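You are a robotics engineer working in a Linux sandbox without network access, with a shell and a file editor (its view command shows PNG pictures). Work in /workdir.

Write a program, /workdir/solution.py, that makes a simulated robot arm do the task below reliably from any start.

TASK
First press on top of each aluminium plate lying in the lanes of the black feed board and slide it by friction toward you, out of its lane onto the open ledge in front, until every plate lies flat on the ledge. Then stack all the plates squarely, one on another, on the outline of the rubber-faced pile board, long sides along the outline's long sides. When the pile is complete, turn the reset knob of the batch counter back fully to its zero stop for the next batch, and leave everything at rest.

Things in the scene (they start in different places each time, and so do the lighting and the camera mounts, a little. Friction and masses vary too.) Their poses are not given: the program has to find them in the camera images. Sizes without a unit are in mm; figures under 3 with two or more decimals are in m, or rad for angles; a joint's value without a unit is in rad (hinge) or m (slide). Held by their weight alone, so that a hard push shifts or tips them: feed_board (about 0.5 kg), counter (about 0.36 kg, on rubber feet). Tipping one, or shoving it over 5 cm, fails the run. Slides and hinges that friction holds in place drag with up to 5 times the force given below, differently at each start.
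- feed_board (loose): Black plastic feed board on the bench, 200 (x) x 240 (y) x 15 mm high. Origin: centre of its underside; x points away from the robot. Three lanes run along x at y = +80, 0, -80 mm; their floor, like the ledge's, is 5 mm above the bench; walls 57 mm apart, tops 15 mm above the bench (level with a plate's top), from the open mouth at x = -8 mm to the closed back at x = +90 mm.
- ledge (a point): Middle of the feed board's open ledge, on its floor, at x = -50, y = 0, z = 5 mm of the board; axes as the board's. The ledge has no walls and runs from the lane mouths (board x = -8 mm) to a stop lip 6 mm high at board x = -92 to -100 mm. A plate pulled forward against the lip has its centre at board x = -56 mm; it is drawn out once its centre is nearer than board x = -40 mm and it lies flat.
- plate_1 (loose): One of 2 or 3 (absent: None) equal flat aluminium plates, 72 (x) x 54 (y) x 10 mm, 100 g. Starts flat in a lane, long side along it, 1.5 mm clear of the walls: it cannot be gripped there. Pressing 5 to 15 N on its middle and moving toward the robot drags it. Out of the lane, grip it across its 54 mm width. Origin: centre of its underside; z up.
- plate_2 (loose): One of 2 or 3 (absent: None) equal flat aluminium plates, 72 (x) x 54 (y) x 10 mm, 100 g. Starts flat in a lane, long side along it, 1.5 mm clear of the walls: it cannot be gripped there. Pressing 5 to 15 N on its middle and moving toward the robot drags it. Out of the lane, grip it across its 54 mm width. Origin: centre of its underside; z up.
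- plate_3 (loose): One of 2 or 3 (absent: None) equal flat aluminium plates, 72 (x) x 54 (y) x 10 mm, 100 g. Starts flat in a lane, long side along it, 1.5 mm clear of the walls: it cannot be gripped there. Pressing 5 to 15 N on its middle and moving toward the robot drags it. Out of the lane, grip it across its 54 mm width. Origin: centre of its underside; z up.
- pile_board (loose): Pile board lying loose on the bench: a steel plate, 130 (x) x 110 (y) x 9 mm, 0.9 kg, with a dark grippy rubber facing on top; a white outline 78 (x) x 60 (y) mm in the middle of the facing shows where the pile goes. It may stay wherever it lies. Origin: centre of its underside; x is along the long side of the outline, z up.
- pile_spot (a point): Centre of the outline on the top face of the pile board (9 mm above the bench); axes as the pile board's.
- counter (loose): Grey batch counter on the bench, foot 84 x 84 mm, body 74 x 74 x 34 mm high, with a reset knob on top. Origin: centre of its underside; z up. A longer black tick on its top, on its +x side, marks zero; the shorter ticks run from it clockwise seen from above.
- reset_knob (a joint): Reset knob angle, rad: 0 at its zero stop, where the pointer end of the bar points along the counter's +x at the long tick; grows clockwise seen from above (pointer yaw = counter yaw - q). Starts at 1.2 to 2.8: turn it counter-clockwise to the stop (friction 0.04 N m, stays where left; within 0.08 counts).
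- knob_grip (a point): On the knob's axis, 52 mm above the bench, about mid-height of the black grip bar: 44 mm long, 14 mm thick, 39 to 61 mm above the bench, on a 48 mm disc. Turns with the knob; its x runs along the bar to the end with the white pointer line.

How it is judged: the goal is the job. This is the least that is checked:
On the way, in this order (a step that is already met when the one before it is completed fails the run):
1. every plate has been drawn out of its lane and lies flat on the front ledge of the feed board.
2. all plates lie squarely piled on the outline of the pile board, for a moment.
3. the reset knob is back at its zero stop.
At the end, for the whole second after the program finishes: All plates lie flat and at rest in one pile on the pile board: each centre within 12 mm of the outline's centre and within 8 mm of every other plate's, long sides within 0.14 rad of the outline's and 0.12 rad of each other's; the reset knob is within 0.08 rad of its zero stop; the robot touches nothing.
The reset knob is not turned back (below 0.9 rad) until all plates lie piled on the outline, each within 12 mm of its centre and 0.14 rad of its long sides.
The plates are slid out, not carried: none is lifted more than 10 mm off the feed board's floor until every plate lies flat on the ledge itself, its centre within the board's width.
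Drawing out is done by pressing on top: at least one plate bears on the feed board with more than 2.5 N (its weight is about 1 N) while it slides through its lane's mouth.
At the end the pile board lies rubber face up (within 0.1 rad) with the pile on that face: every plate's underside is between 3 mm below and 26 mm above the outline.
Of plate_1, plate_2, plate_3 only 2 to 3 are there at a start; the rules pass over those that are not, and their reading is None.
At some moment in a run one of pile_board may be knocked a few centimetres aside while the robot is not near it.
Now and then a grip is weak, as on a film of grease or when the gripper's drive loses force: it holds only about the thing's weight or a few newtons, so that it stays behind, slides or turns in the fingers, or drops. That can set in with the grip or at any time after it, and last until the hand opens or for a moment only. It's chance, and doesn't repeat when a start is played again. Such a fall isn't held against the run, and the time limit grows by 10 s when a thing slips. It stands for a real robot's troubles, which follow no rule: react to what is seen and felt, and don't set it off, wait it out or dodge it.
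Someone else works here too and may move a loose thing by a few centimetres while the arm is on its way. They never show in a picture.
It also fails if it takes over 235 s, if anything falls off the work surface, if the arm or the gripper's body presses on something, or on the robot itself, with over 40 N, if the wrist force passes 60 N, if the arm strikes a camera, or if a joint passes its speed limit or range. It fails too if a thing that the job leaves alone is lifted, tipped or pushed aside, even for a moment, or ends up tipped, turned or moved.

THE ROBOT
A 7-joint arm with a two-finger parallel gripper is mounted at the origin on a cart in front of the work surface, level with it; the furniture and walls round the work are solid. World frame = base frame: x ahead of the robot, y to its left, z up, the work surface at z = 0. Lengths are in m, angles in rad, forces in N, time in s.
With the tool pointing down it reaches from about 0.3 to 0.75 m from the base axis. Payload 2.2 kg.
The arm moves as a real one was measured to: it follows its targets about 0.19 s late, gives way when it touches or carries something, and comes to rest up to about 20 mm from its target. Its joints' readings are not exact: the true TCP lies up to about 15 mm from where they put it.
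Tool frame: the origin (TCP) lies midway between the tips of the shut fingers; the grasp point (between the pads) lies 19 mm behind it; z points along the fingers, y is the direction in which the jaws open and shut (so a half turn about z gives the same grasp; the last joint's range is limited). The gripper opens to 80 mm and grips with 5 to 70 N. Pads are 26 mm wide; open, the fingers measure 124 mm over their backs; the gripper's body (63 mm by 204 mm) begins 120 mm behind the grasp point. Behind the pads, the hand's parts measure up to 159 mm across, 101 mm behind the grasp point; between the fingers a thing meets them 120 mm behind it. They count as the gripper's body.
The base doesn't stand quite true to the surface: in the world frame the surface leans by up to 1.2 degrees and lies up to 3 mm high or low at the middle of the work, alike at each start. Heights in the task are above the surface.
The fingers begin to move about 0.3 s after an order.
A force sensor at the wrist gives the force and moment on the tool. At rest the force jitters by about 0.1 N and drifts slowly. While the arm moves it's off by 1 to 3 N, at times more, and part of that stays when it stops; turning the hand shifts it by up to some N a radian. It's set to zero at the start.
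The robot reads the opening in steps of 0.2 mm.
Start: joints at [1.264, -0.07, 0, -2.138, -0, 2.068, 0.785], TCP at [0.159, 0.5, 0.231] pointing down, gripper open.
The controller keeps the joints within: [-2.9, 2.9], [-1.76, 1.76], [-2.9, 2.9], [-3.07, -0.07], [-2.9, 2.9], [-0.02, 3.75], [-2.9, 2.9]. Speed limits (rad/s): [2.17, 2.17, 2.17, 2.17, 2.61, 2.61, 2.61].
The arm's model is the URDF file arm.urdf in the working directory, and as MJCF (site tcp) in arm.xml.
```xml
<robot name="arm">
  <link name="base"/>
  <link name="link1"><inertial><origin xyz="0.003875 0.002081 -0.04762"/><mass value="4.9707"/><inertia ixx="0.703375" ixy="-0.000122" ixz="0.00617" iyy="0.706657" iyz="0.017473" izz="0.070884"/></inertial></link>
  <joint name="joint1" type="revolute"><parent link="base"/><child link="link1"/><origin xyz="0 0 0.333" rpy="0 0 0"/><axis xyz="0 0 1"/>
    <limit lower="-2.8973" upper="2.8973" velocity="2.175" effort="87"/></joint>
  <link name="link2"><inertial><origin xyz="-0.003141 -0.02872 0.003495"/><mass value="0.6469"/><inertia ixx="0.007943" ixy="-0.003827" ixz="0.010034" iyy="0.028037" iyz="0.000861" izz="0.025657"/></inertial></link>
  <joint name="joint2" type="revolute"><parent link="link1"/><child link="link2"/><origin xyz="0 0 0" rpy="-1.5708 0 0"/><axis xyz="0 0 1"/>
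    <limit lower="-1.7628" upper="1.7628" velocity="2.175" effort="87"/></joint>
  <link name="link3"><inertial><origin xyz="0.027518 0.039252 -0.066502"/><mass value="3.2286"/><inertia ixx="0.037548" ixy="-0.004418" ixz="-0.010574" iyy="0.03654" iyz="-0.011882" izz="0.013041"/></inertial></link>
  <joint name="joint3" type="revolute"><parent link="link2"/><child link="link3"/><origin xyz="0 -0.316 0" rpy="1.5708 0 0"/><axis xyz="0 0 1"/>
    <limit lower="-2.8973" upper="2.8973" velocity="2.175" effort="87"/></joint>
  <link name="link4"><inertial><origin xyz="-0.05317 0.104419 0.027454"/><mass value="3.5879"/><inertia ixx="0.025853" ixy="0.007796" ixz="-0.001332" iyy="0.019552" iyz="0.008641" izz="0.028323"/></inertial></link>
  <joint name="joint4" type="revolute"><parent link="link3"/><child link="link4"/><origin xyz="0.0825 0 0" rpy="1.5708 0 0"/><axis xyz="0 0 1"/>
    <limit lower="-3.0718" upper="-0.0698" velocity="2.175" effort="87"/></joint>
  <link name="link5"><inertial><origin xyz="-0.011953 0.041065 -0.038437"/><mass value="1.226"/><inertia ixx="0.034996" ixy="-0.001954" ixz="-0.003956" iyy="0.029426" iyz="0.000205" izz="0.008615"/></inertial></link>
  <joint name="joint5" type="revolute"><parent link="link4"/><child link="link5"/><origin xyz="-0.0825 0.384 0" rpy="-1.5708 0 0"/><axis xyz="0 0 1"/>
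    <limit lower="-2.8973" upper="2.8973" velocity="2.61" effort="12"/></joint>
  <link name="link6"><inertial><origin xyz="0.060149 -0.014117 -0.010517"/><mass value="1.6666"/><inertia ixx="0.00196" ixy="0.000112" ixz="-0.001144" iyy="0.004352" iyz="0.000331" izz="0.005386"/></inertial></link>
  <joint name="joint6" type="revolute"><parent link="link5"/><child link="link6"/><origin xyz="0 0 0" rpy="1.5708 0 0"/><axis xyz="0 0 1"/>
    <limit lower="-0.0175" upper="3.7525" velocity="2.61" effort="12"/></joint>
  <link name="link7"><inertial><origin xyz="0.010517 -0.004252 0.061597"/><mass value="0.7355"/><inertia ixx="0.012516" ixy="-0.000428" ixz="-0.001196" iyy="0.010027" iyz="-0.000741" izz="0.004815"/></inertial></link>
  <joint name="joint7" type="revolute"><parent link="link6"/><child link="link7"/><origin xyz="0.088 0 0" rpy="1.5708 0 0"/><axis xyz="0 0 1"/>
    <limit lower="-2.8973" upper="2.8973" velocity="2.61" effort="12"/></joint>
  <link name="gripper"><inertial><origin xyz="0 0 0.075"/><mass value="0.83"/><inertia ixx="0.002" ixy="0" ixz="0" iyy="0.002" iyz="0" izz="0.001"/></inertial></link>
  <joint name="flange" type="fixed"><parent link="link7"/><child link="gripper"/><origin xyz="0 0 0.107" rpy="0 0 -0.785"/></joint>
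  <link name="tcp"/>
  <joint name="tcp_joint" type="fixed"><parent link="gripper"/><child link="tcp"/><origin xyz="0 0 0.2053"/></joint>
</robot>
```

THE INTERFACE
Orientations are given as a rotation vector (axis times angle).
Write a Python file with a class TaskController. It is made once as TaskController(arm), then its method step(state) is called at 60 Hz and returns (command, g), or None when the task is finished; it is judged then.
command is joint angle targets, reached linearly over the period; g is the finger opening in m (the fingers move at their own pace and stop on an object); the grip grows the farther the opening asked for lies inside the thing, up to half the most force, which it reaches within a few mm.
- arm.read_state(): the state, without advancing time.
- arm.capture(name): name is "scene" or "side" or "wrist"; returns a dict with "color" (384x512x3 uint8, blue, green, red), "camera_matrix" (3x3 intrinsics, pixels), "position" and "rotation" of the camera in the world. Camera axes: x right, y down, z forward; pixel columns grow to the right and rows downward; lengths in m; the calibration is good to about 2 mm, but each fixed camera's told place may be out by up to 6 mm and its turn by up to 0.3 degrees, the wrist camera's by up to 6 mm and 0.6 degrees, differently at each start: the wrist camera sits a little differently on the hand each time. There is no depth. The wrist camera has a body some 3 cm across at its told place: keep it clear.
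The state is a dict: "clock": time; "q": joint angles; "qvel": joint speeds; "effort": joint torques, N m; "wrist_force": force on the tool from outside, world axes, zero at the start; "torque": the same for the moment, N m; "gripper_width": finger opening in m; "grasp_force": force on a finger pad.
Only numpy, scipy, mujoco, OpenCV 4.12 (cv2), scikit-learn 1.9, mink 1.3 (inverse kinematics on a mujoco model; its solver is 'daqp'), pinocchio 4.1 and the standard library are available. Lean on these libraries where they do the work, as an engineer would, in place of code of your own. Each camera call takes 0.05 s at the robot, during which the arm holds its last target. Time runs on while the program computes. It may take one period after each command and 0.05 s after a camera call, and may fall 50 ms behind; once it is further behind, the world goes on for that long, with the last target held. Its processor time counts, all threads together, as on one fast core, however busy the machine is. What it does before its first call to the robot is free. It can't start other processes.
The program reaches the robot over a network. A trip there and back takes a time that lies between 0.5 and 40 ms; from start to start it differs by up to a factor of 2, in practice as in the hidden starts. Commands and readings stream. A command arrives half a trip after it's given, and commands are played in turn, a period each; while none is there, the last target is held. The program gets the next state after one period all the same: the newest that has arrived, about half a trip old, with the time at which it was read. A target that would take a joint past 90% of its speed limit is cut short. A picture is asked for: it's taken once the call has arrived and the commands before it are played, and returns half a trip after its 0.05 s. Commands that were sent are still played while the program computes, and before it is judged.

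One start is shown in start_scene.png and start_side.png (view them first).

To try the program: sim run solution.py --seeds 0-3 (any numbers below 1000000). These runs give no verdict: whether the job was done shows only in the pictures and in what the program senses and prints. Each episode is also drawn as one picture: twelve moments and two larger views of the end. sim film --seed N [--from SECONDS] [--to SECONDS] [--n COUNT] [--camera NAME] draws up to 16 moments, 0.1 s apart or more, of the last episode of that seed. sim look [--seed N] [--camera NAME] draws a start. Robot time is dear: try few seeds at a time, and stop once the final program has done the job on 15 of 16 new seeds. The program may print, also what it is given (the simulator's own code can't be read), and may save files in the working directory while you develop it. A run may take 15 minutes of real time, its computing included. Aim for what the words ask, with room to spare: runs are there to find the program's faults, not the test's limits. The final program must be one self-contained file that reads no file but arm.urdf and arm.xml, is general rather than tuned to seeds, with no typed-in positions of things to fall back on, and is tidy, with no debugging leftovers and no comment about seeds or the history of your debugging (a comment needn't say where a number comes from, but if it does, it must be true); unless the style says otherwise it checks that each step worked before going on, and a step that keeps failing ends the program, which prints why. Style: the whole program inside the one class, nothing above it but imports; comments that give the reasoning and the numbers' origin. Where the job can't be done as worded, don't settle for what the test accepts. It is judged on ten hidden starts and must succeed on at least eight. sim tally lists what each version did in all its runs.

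```bash
cd /workdir; ls -la; cat arm.xml; sim --help; nproc
```

View /workdir/start_scene.png

View /workdir/start_side.png

```text
total 636
drwxr-xr-x  3 agent agent   4096 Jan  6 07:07 .
drwxr-xr-x 23 root  root    4096 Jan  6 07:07 ..
-rw-r--r--  1 agent agent   3568 Jan  1  1970 arm.urdf
-rw-r--r--  1 agent agent   2540 Jan  1  1970 arm.xml
drwxr-xr-x  2 agent agent   4096 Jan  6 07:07 pics
-rw-r--r--  1 agent agent 345439 Jan  1  1970 start_scene.png
-rw-r--r--  1 agent agent 282134 Jan  1  1970 start_side.png
<mujoco model="arm">
  <compiler angle="radian" eulerseq="XYZ"/>
  <worldbody>
    <body name="link1" pos="0 0 0.333" euler="0 0 0">
      <joint name="joint1" axis="0 0 1" range="-2.8973 2.8973" armature="0.0796"/>
      <inertial pos="0.003875 0.002081 -0.04762" mass="4.9707" fullinertia="0.703375 0.706657 0.070884 -0.000122 0.00617 0.017473"/>
      <body name="link2" pos="0 0 0" euler="-1.5708 0 0">
        <joint name="joint2" axis="0 0 1" range="-1.7628 1.7628" armature="0.0638"/>
        <inertial pos="-0.003141 -0.02872 0.003495" mass="0.6469" fullinertia="0.007943 0.028037 0.025657 -0.003827 0.010034 0.000861"/>
        <body name="link3" pos="0 -0.316 0" euler="1.5708 0 0">
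          <joint name="joint3" axis="0 0 1" range="-2.8973 2.8973" armature="0.0486"/>
          <inertial pos="0.027518 0.039252 -0.066502" mass="3.2286" fullinertia="0.037548 0.03654 0.013041 -0.004418 -0.010574 -0.011882"/>
          <body name="link4" pos="0.0825 0 0" euler="1.5708 0 0">
            <joint name="joint4" axis="0 0 1" range="-3.0718 -0.0698" armature="0.003"/>
            <inertial pos="-0.05317 0.104419 0.027454" mass="3.5879" fullinertia="0.025853 0.019552 0.028323 0.007796 -0.001332 0.008641"/>
            <body name="link5" pos="-0.0825 0.384 0" euler="-1.5708 0 0">
              <joint name="joint5" axis="0 0 1" range="-2.8973 2.8973" armature="0.0366"/>
              <inertial pos="-0.011953 0.041065 -0.038437" mass="1.226" fullinertia="0.034996 0.029426 0.008615 -0.001954 -0.003956 0.000205"/>
              <body name="link6" pos="0 0 0" euler="1.5708 0 0">
                <joint name="joint6" axis="0 0 1" range="-0.0175 3.7525" armature="0.018"/>
                <inertial pos="0.060149 -0.014117 -0.010517" mass="1.6666" fullinertia="0.00196 0.004352 0.005386 0.000112 -0.001144 0.000331"/>
                <body name="link7" pos="0.088 0 0" euler="1.5708 0 0">
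                  <joint name="joint7" axis="0 0 1" range="-2.8973 2.8973" armature="0.0182"/>
                  <inertial pos="0.010517 -0.004252 0.061597" mass="0.7355" fullinertia="0.012516 0.010027 0.004815 -0.000428 -0.001196 -0.000741"/>
                  <body name="gripper" pos="0 0 0.107" euler="0 0 -0.785">
                    <inertial pos="0 0 0.075" mass="0.83" diaginertia="0.002 0.002 0.001"/>
                    <site name="tcp" pos="0 0 0.2053"/>
                  </body>
                </body>
              </body>
            </body>
          </body>
        </body>
      </body>
    </body>
  </worldbody>
</mujoco>usage: sim [-h] {run,look,film,tally} ...

positional arguments:
  {run,look,film,tally}

options:
  -h, --help            show this help message and exit
4
```

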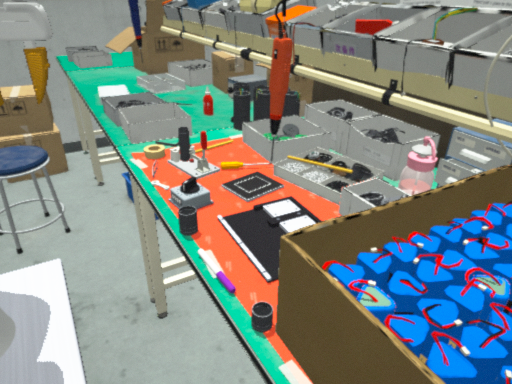

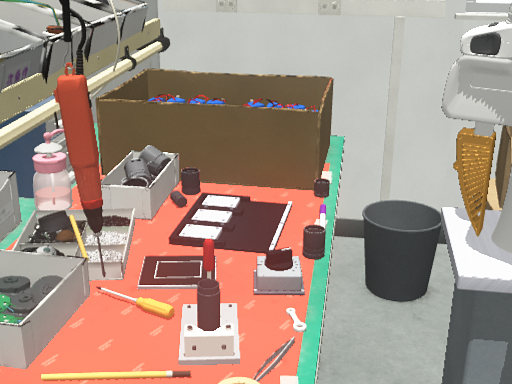

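```bash
cd /workdir; for c in run look film tally; do sim $c --help; done; sim look --seed 1; sim look --seed 1 --camera wrist; ls pics; python -V
```

```text
usage: sim run [-h] [--seeds SEEDS] [--film] program

positional arguments:
  program

options:
  -h, --help     show this help message and exit
  --seeds SEEDS
  --film
usage: sim look [-h] [--seed SEED] [--camera CAMERA]

options:
  -h, --help       show this help message and exit
  --seed SEED
  --camera CAMERA
usage: sim film [-h] [--seed SEED] [--from START] [--to STOP] [--n N]
                [--camera CAMERA]

options:
  -h, --help       show this help message and exit
  --seed SEED
  --from START
  --to STOP
  --n N
  --camera CAMERA
usage: sim tally [-h] [program]

positional arguments:
  program

options:
  -h, --help  show this help message and exit
picture: /workdir/pics/look_1.png
picture: /workdir/pics/look_2.png
look_1.png
look_2.png
Python 3.13.15
```

View /workdir/pics/look_1.png

View /workdir/pics/look_2.png

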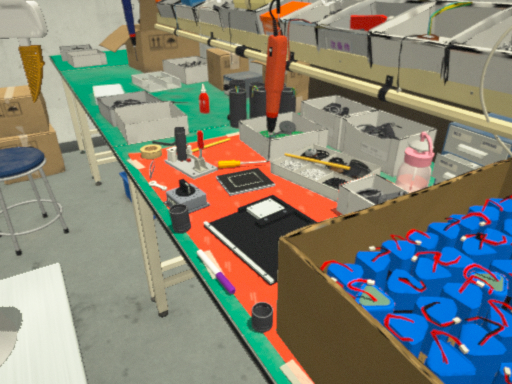

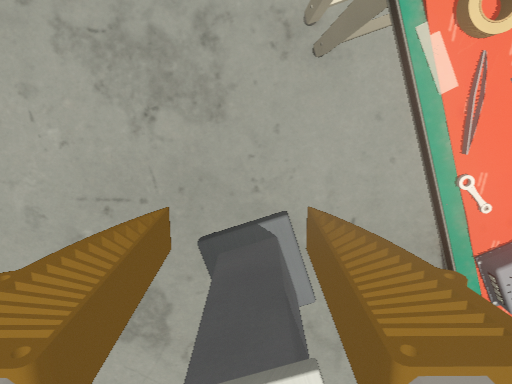

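```bash
cd /workdir; mkdir -p dev; cat > dev/p0.py <<'E'
import numpy as np, pickle, time,os
class TaskController:
    def __init__(s, arm):
        s.arm=arm
    def step(s, st):
        d={n:s.arm.capture(n) for n in ('scene','side','wrist')}
        d['st']=st
        print(st, os.getcwd())
        for n in ('scene','side','wrist'):
            print(n,{k:v for k,v in d[n].items() if k!='color'})
        pickle.dump(d,open('dev/p0_%d.pkl'%(time.time()*1000),'wb'))
        return None
E
time sim run dev/p0.py --seeds 0-3; ls dev pics
```

```text
seed 0: ran (1.55 s)
  peaks (forces smoothed over 0.04 s; joint_speed as a share of its limit): {'wrist_N': 0.03, 'joint_speed': 0.0}
  printed:
    {'clock': 0.0, 'q': array([ 1.26399664e+00, -6.66342809e-02,  6.15340478e-06, -2.13866688e+00,
           -1.69864938e-07,  2.06797866e+00,  7.85006131e-01]), 'qvel': array([-9.55259856e-04, -5.95847248e-04, -6.84357048e-04, -1.11300872e-04,
            4.95474626e-04,  1.31909980e-03,  6.85401452e-05]), 'effort': array([ 2.01726463e-01, -2.80518566e+01,  1.64630350e-01,  2.31163504e+01,
            5.63829614e-01,  2.50997704e+00,  1.02990662e-02]), 'wrist_force': array([0., 0., 0.]), 'torque': array([-0.00147841, -0.00095629, -0.00222376]), 'grasp_force': 0.0, 'gripper_width': 0.080514} /workdir
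    scene {'camera_matrix': array([[380.82965244,   0.        , 255.79039821],
           [  0.        , 380.82965244, 196.30371941],
           [  0.        ,   0.        ,   1.        ]]), 'position': array([ 0.168637  , -0.55546984,  0.48550848]), 'rotation': array([-2.04092851,  0.5641644 , -0.30031935])}
    side {'camera_matrix': array([[698.71369002,   0.        , 248.6803687 ],
           [  0.        , 698.71369002, 196.807569  ],
           [  0.        ,   0.        ,   1.        ]]), 'position': array([0.32352009, 1.30682544, 0.51665868]), 'rotation': array([-0.19339586,  2.48412294, -1.73611277])}
    wrist {'camera_matrix': array([[330.03230913,   0.        , 253.8995517 ],
           [  0.        , 330.03230913, 184.47563165],
           [  0.        ,   0.        ,   1.        ]]), 'position': array([0.18375325, 0.55959189, 0.41455179]), 'rotation': array([ 2.88188596, -0.44509255, -0.05022336])}
seed 1: ran (1.52 s)
  peaks (forces smoothed over 0.04 s; joint_speed as a share of its limit): {'wrist_N': 0.03, 'joint_speed': 0.0}
  printed:
    {'clock': 0.0, 'q': array([ 1.26400059e+00, -6.66306596e-02,  6.42659349e-07, -2.13867081e+00,
            9.46390835e-07,  2.06798911e+00,  7.84998320e-01]), 'qvel': array([-0.00080199, -0.0002066 ,  0.00131535,  0.00079544,  0.00062704,
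            0.00052351,  0.00036882]), 'effort': array([ 2.03809642e-01, -2.80363558e+01,  1.72082163e-01,  2.31348024e+01,
            5.77637555e-01,  2.51593044e+00,  1.00563649e-02]), 'wrist_force': array([0., 0., 0.]), 'torque': array([ 0.00219443, -0.00502076,  0.00148544]), 'grasp_force': 0.0, 'gripper_width': 0.080514} /workdir
    scene {'camera_matrix': array([[380.82965244,   0.        , 255.79039821],
           [  0.        , 380.82965244, 196.30371941],
           [  0.        ,   0.        ,   1.        ]]), 'position': array([ 0.18480088, -0.53703712,  0.48787383]), 'rotation': array([-2.04667434,  0.55452596, -0.33018298])}
    side {'camera_matrix': array([[698.71369002,   0.        , 248.6803687 ],
           [  0.        , 698.71369002, 196.807569  ],
           [  0.        ,   0.        ,   1.        ]]), 'position': array([0.34103588, 1.31225797, 0.53981245]), 'rotation': array([-0.17949114,  2.51418108, -1.72073653])}
    wrist {'camera_matrix': array([[330.03230913,   0.        , 253.8995517 ],
           [  0.        , 330.03230913, 184.47563165],
           [  0.        ,   0.        ,   1.        ]]), 'position': array([0.18375637, 0.55959066, 0.4145463 ]), 'rotation': array([ 2.88188581, -0.44509244, -0.05022387])}
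seed 2: ran (1.52 s)
  peaks (forces smoothed over 0.04 s; joint_speed as a share of its limit): {'wrist_N': 0.03, 'joint_speed': 0.0}
  printed:
    {'clock': 0.0, 'q': array([ 1.26400591e+00, -6.66305243e-02,  3.18411698e-06, -2.13866725e+00,
           -3.35276786e-06,  2.06799228e+00,  7.85000954e-01]), 'qvel': array([ 7.46249180e-04,  2.11596537e-04,  8.11815211e-04, -8.75422646e-04,
            4.97654191e-04, -1.12980370e-05,  4.48300245e-05]), 'effort': array([ 2.01446822e-01, -2.80505838e+01,  1.48914950e-01,  2.31161813e+01,
            5.68076231e-01,  2.51102905e+00, -6.46753009e-03]), 'wrist_force': array([0., 0., 0.]), 'torque': array([ 0.00055266,  0.00288326, -0.00157033]), 'grasp_force': 0.0, 'gripper_width': 0.080514} /workdir
    scene {'camera_matrix': array([[380.82965244,   0.        , 255.79039821],
           [  0.        , 380.82965244, 196.30371941],
           [  0.        ,   0.        ,   1.        ]]), 'position': array([ 0.1639474 , -0.55560645,  0.49409138]), 'rotation': array([-2.06141795,  0.54368778, -0.32870723])}
    side {'camera_matrix': array([[698.71369002,   0.        , 248.6803687 ],
           [  0.        , 698.71369002, 196.807569  ],
           [  0.        ,   0.        ,   1.        ]]), 'position': array([0.34612889, 1.30711292, 0.53501112]), 'rotation': array([-0.18483821,  2.49160065, -1.71310694])}
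    wrist {'camera_matrix': array([[330.03230913,   0.        , 253.8995517 ],
           [  0.        , 330.03230913, 184.47563165],
           [  0.        ,   0.        ,   1.        ]]), 'position': array([0.18377178, 0.55959335, 0.41454499]), 'rotation': array([ 2.88188581, -0.44509244, -0.05022387])}
seed 3: ran (1.53 s)
  peaks (forces smoothed over 0.04 s; joint_speed as a share of its limit): {'wrist_N': 0.03, 'joint_speed': 0.0}
  printed:
    {'clock': 0.0, 'q': array([ 1.26400207e+00, -6.66312353e-02, -7.62637438e-07, -2.13866769e+00,
            6.26471719e-06,  2.06798703e+00,  7.85002200e-01]), 'qvel': array([ 1.99138304e-04,  4.18458024e-04, -2.31539674e-05, -6.31384326e-04,
           -1.01454559e-05, -9.09824950e-04, -9.18545581e-05]), 'effort': array([ 2.17184203e-01, -2.80439644e+01,  1.57007761e-01,  2.31020251e+01,
            5.67673238e-01,  2.52002612e+00,  1.32914540e-02]), 'wrist_force': array([0., 0., 0.]), 'torque': array([-0.00146049, -0.00203035, -0.00310475]), 'grasp_force': 0.0, 'gripper_width': 0.080514} /workdir
    scene {'camera_matrix': array([[380.82965244,   0.        , 255.79039821],
           [  0.        , 380.82965244, 196.30371941],
           [  0.        ,   0.        ,   1.        ]]), 'position': array([ 0.17348843, -0.54385106,  0.49815991]), 'rotation': array([-2.06032008,  0.49650337, -0.33199985])}
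    side {'camera_matrix': array([[698.71369002,   0.        , 248.6803687 ],
           [  0.        , 698.71369002, 196.807569  ],
           [  0.        ,   0.        ,   1.        ]]), 'position': array([0.32309101, 1.30459317, 0.53168884]), 'rotation': array([-0.26396718,  2.50837363, -1.72386805])}
    wrist {'camera_matrix': array([[330.03230913,   0.        , 253.8995517 ],
           [  0.        , 330.03230913, 184.47563165],
           [  0.        ,   0.        ,   1.        ]]), 'position': array([0.18375898, 0.5595917 , 0.41454777]), 'rotation': array([ 2.88188568, -0.44509221, -0.05022365])}
4 run
dev:
p0.py
p0_1799219313413.pkl
p0_1799219313662.pkl
p0_1799219313684.pkl
p0_1799219313763.pkl

pics:
look_1.png
look_2.png

real	0m4.956s
user	0m0.022s
sys	0m0.009s
```

```bash
cd /workdir; cat > dev/a0.py <<'E'
import numpy as np, pickle, glob, cv2, mujoco
from scipy.spatial.transform import Rotation as Ro
np.set_printoptions(precision=4,suppress=True)
m=mujoco.MjModel.from_xml_path('arm.xml'); D=mujoco.MjData(m)
ims=[]
for f in sorted(glob.glob('dev/p0_*.pkl')):
    d=pickle.load(open(f,'rb'))
    D.qpos[:]=d['st']['q']; mujoco.mj_kinematics(m,D)
    p=D.site_xpos[0];R=D.site_xmat[0].reshape(3,3)
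    c=d['wrist']; Rc=Ro.from_rotvec(c['rotation']).as_matrix()
    print(p,R,R.T@(c['position']-p),R.T@Rc)
    # rectify to top view
    row=[]
    for n in ('scene','side'):
        c=d[n];Rc=Ro.from_rotvec(c['rotation']).as_matrix();K=c['camera_matrix']
        s=0.0015
        A=np.array([[0,-s,0.85],[-s,0,0.5],[0,0,0.01]])  # px->world
        A[:,2]-=c['position']
        H=K@Rc.T@A
        im=cv2.warpPerspective(c['color'],H,(600,400),flags=cv2.WARP_INVERSE_MAP|cv2.INTER_CUBIC)
        for x in np.arange(.3,.85,.1): cv2.line(im,(0,int((.85-x)/s)),(8,int((.85-x)/s)),(0,255,255));cv2.putText(im,'%.1f'%x,(10,int((.85-x)/s)),0,.4,(0,255,255))
        for y in np.arange(-.3,.5,.1): cv2.putText(im,'|%.1f'%y,(int((.5-y)/s),395),0,.4,(0,255,255))
        row.append(im)
    ims.append(np.hstack(row))
cv2.imwrite('dev/o.png',np.vstack(ims))
E
python dev/a0.py
```

View /workdir/dev/o.png

```text
[0.1584 0.4999 0.229 ] [[ 0.302   0.9533 -0.0012]
 [ 0.9533 -0.302  -0.0039]
 [-0.0041 -0.     -1.    ]] [ 0.0638  0.0062 -0.1858] [[ 0.0004 -0.9751 -0.2218]
 [ 1.      0.0003  0.0005]
 [-0.0005 -0.2218  0.9751]]
[0.1584 0.4999 0.229 ] [[ 0.302   0.9533 -0.0012]
 [ 0.9533 -0.302  -0.0039]
 [-0.004  -0.     -1.    ]] [ 0.0638  0.0062 -0.1858] [[ 0.0004 -0.9751 -0.2218]
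 [ 1.      0.0003  0.0005]
 [-0.0005 -0.2218  0.9751]]
[0.1584 0.4999 0.229 ] [[ 0.302   0.9533 -0.0012]
 [ 0.9533 -0.302  -0.0039]
 [-0.004  -0.     -1.    ]] [ 0.0638  0.0062 -0.1858] [[ 0.0004 -0.9751 -0.2218]
 [ 1.      0.0003  0.0005]
 [-0.0005 -0.2218  0.9751]]
[0.1584 0.4999 0.229 ] [[ 0.302   0.9533 -0.0012]
 [ 0.9533 -0.302  -0.0039]
 [-0.0041 -0.     -1.    ]] [ 0.0638  0.0062 -0.1858] [[ 0.0004 -0.9751 -0.2218]
 [ 1.      0.0003  0.0005]
 [-0.0005 -0.2218  0.9751]]
```

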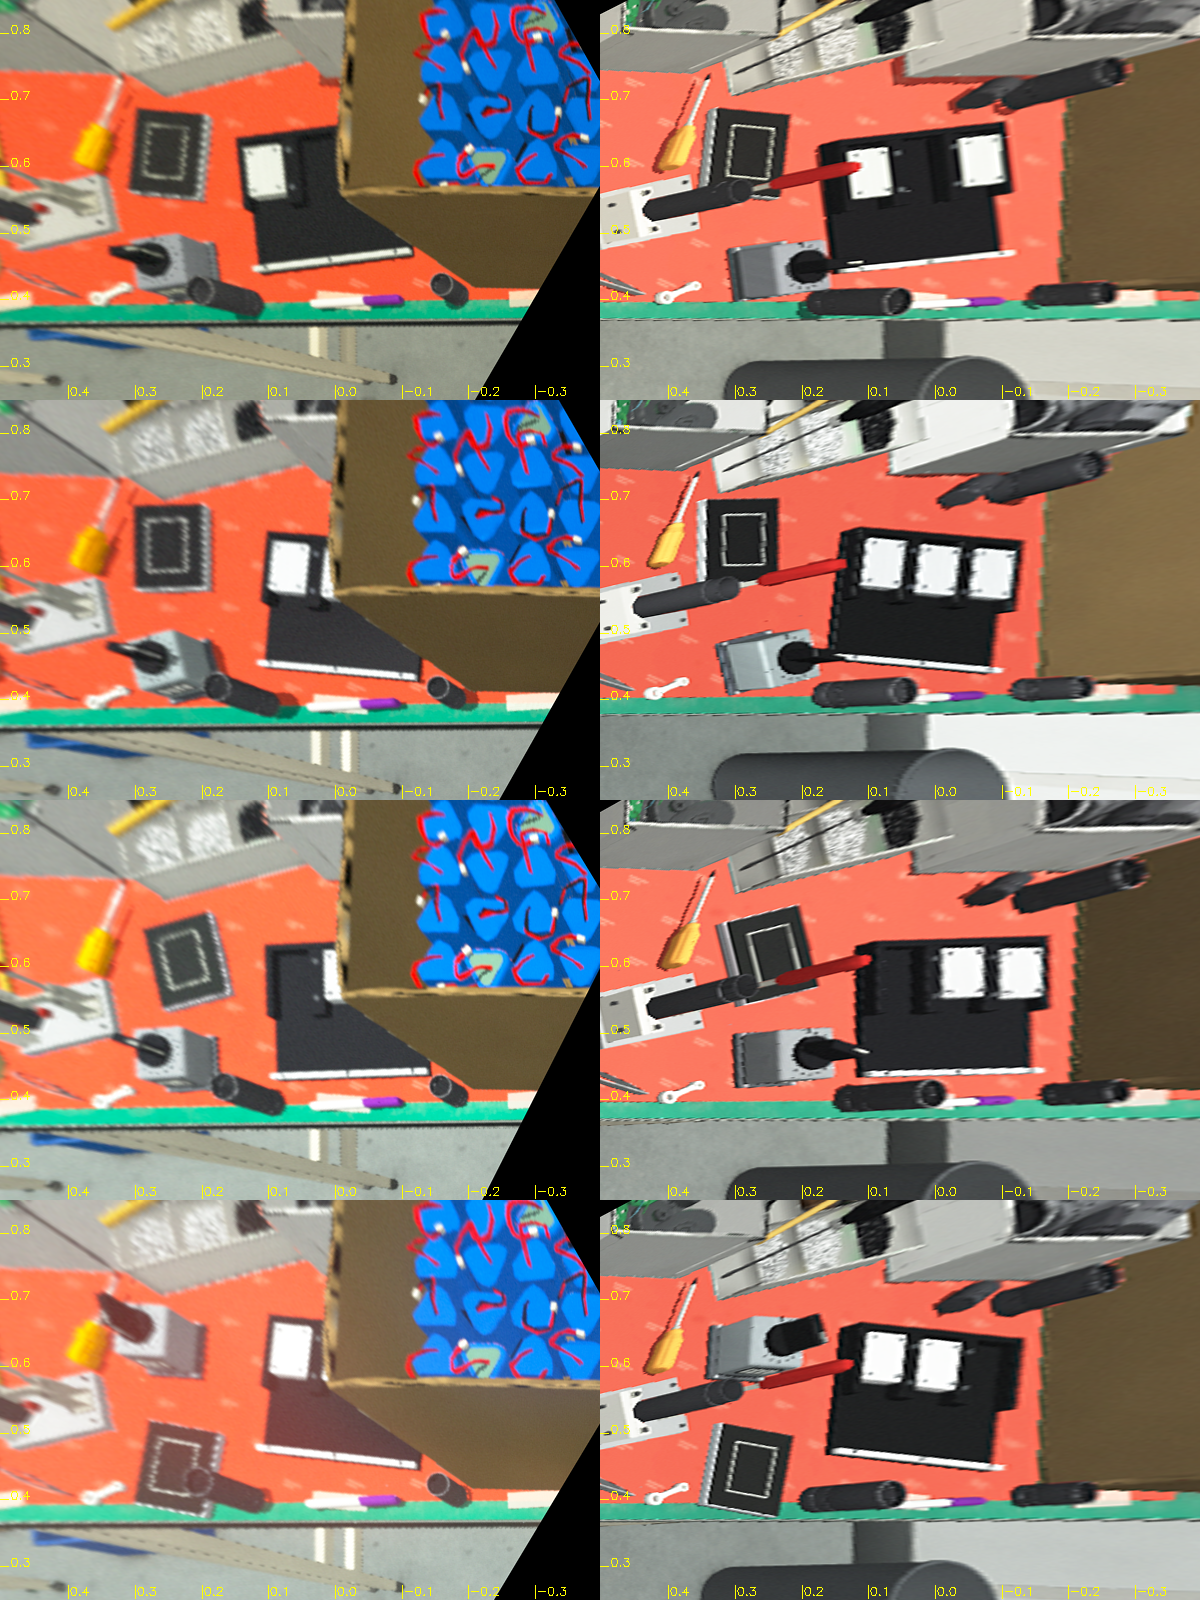

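```bash
cd /workdir; cat > dev/a1.py <<'E'
import numpy as np, pickle, glob, cv2
d=pickle.load(open(sorted(glob.glob('dev/p0_*.pkl'))[1],'rb'))
cv2.imwrite('dev/o.png',np.vstack([cv2.resize(d[n]['color'],None,fx=2.5,fy=2.5,interpolation=cv2.INTER_CUBIC) for n in('scene','side')]))
E
python dev/a1.py
```

View /workdir/dev/o.png

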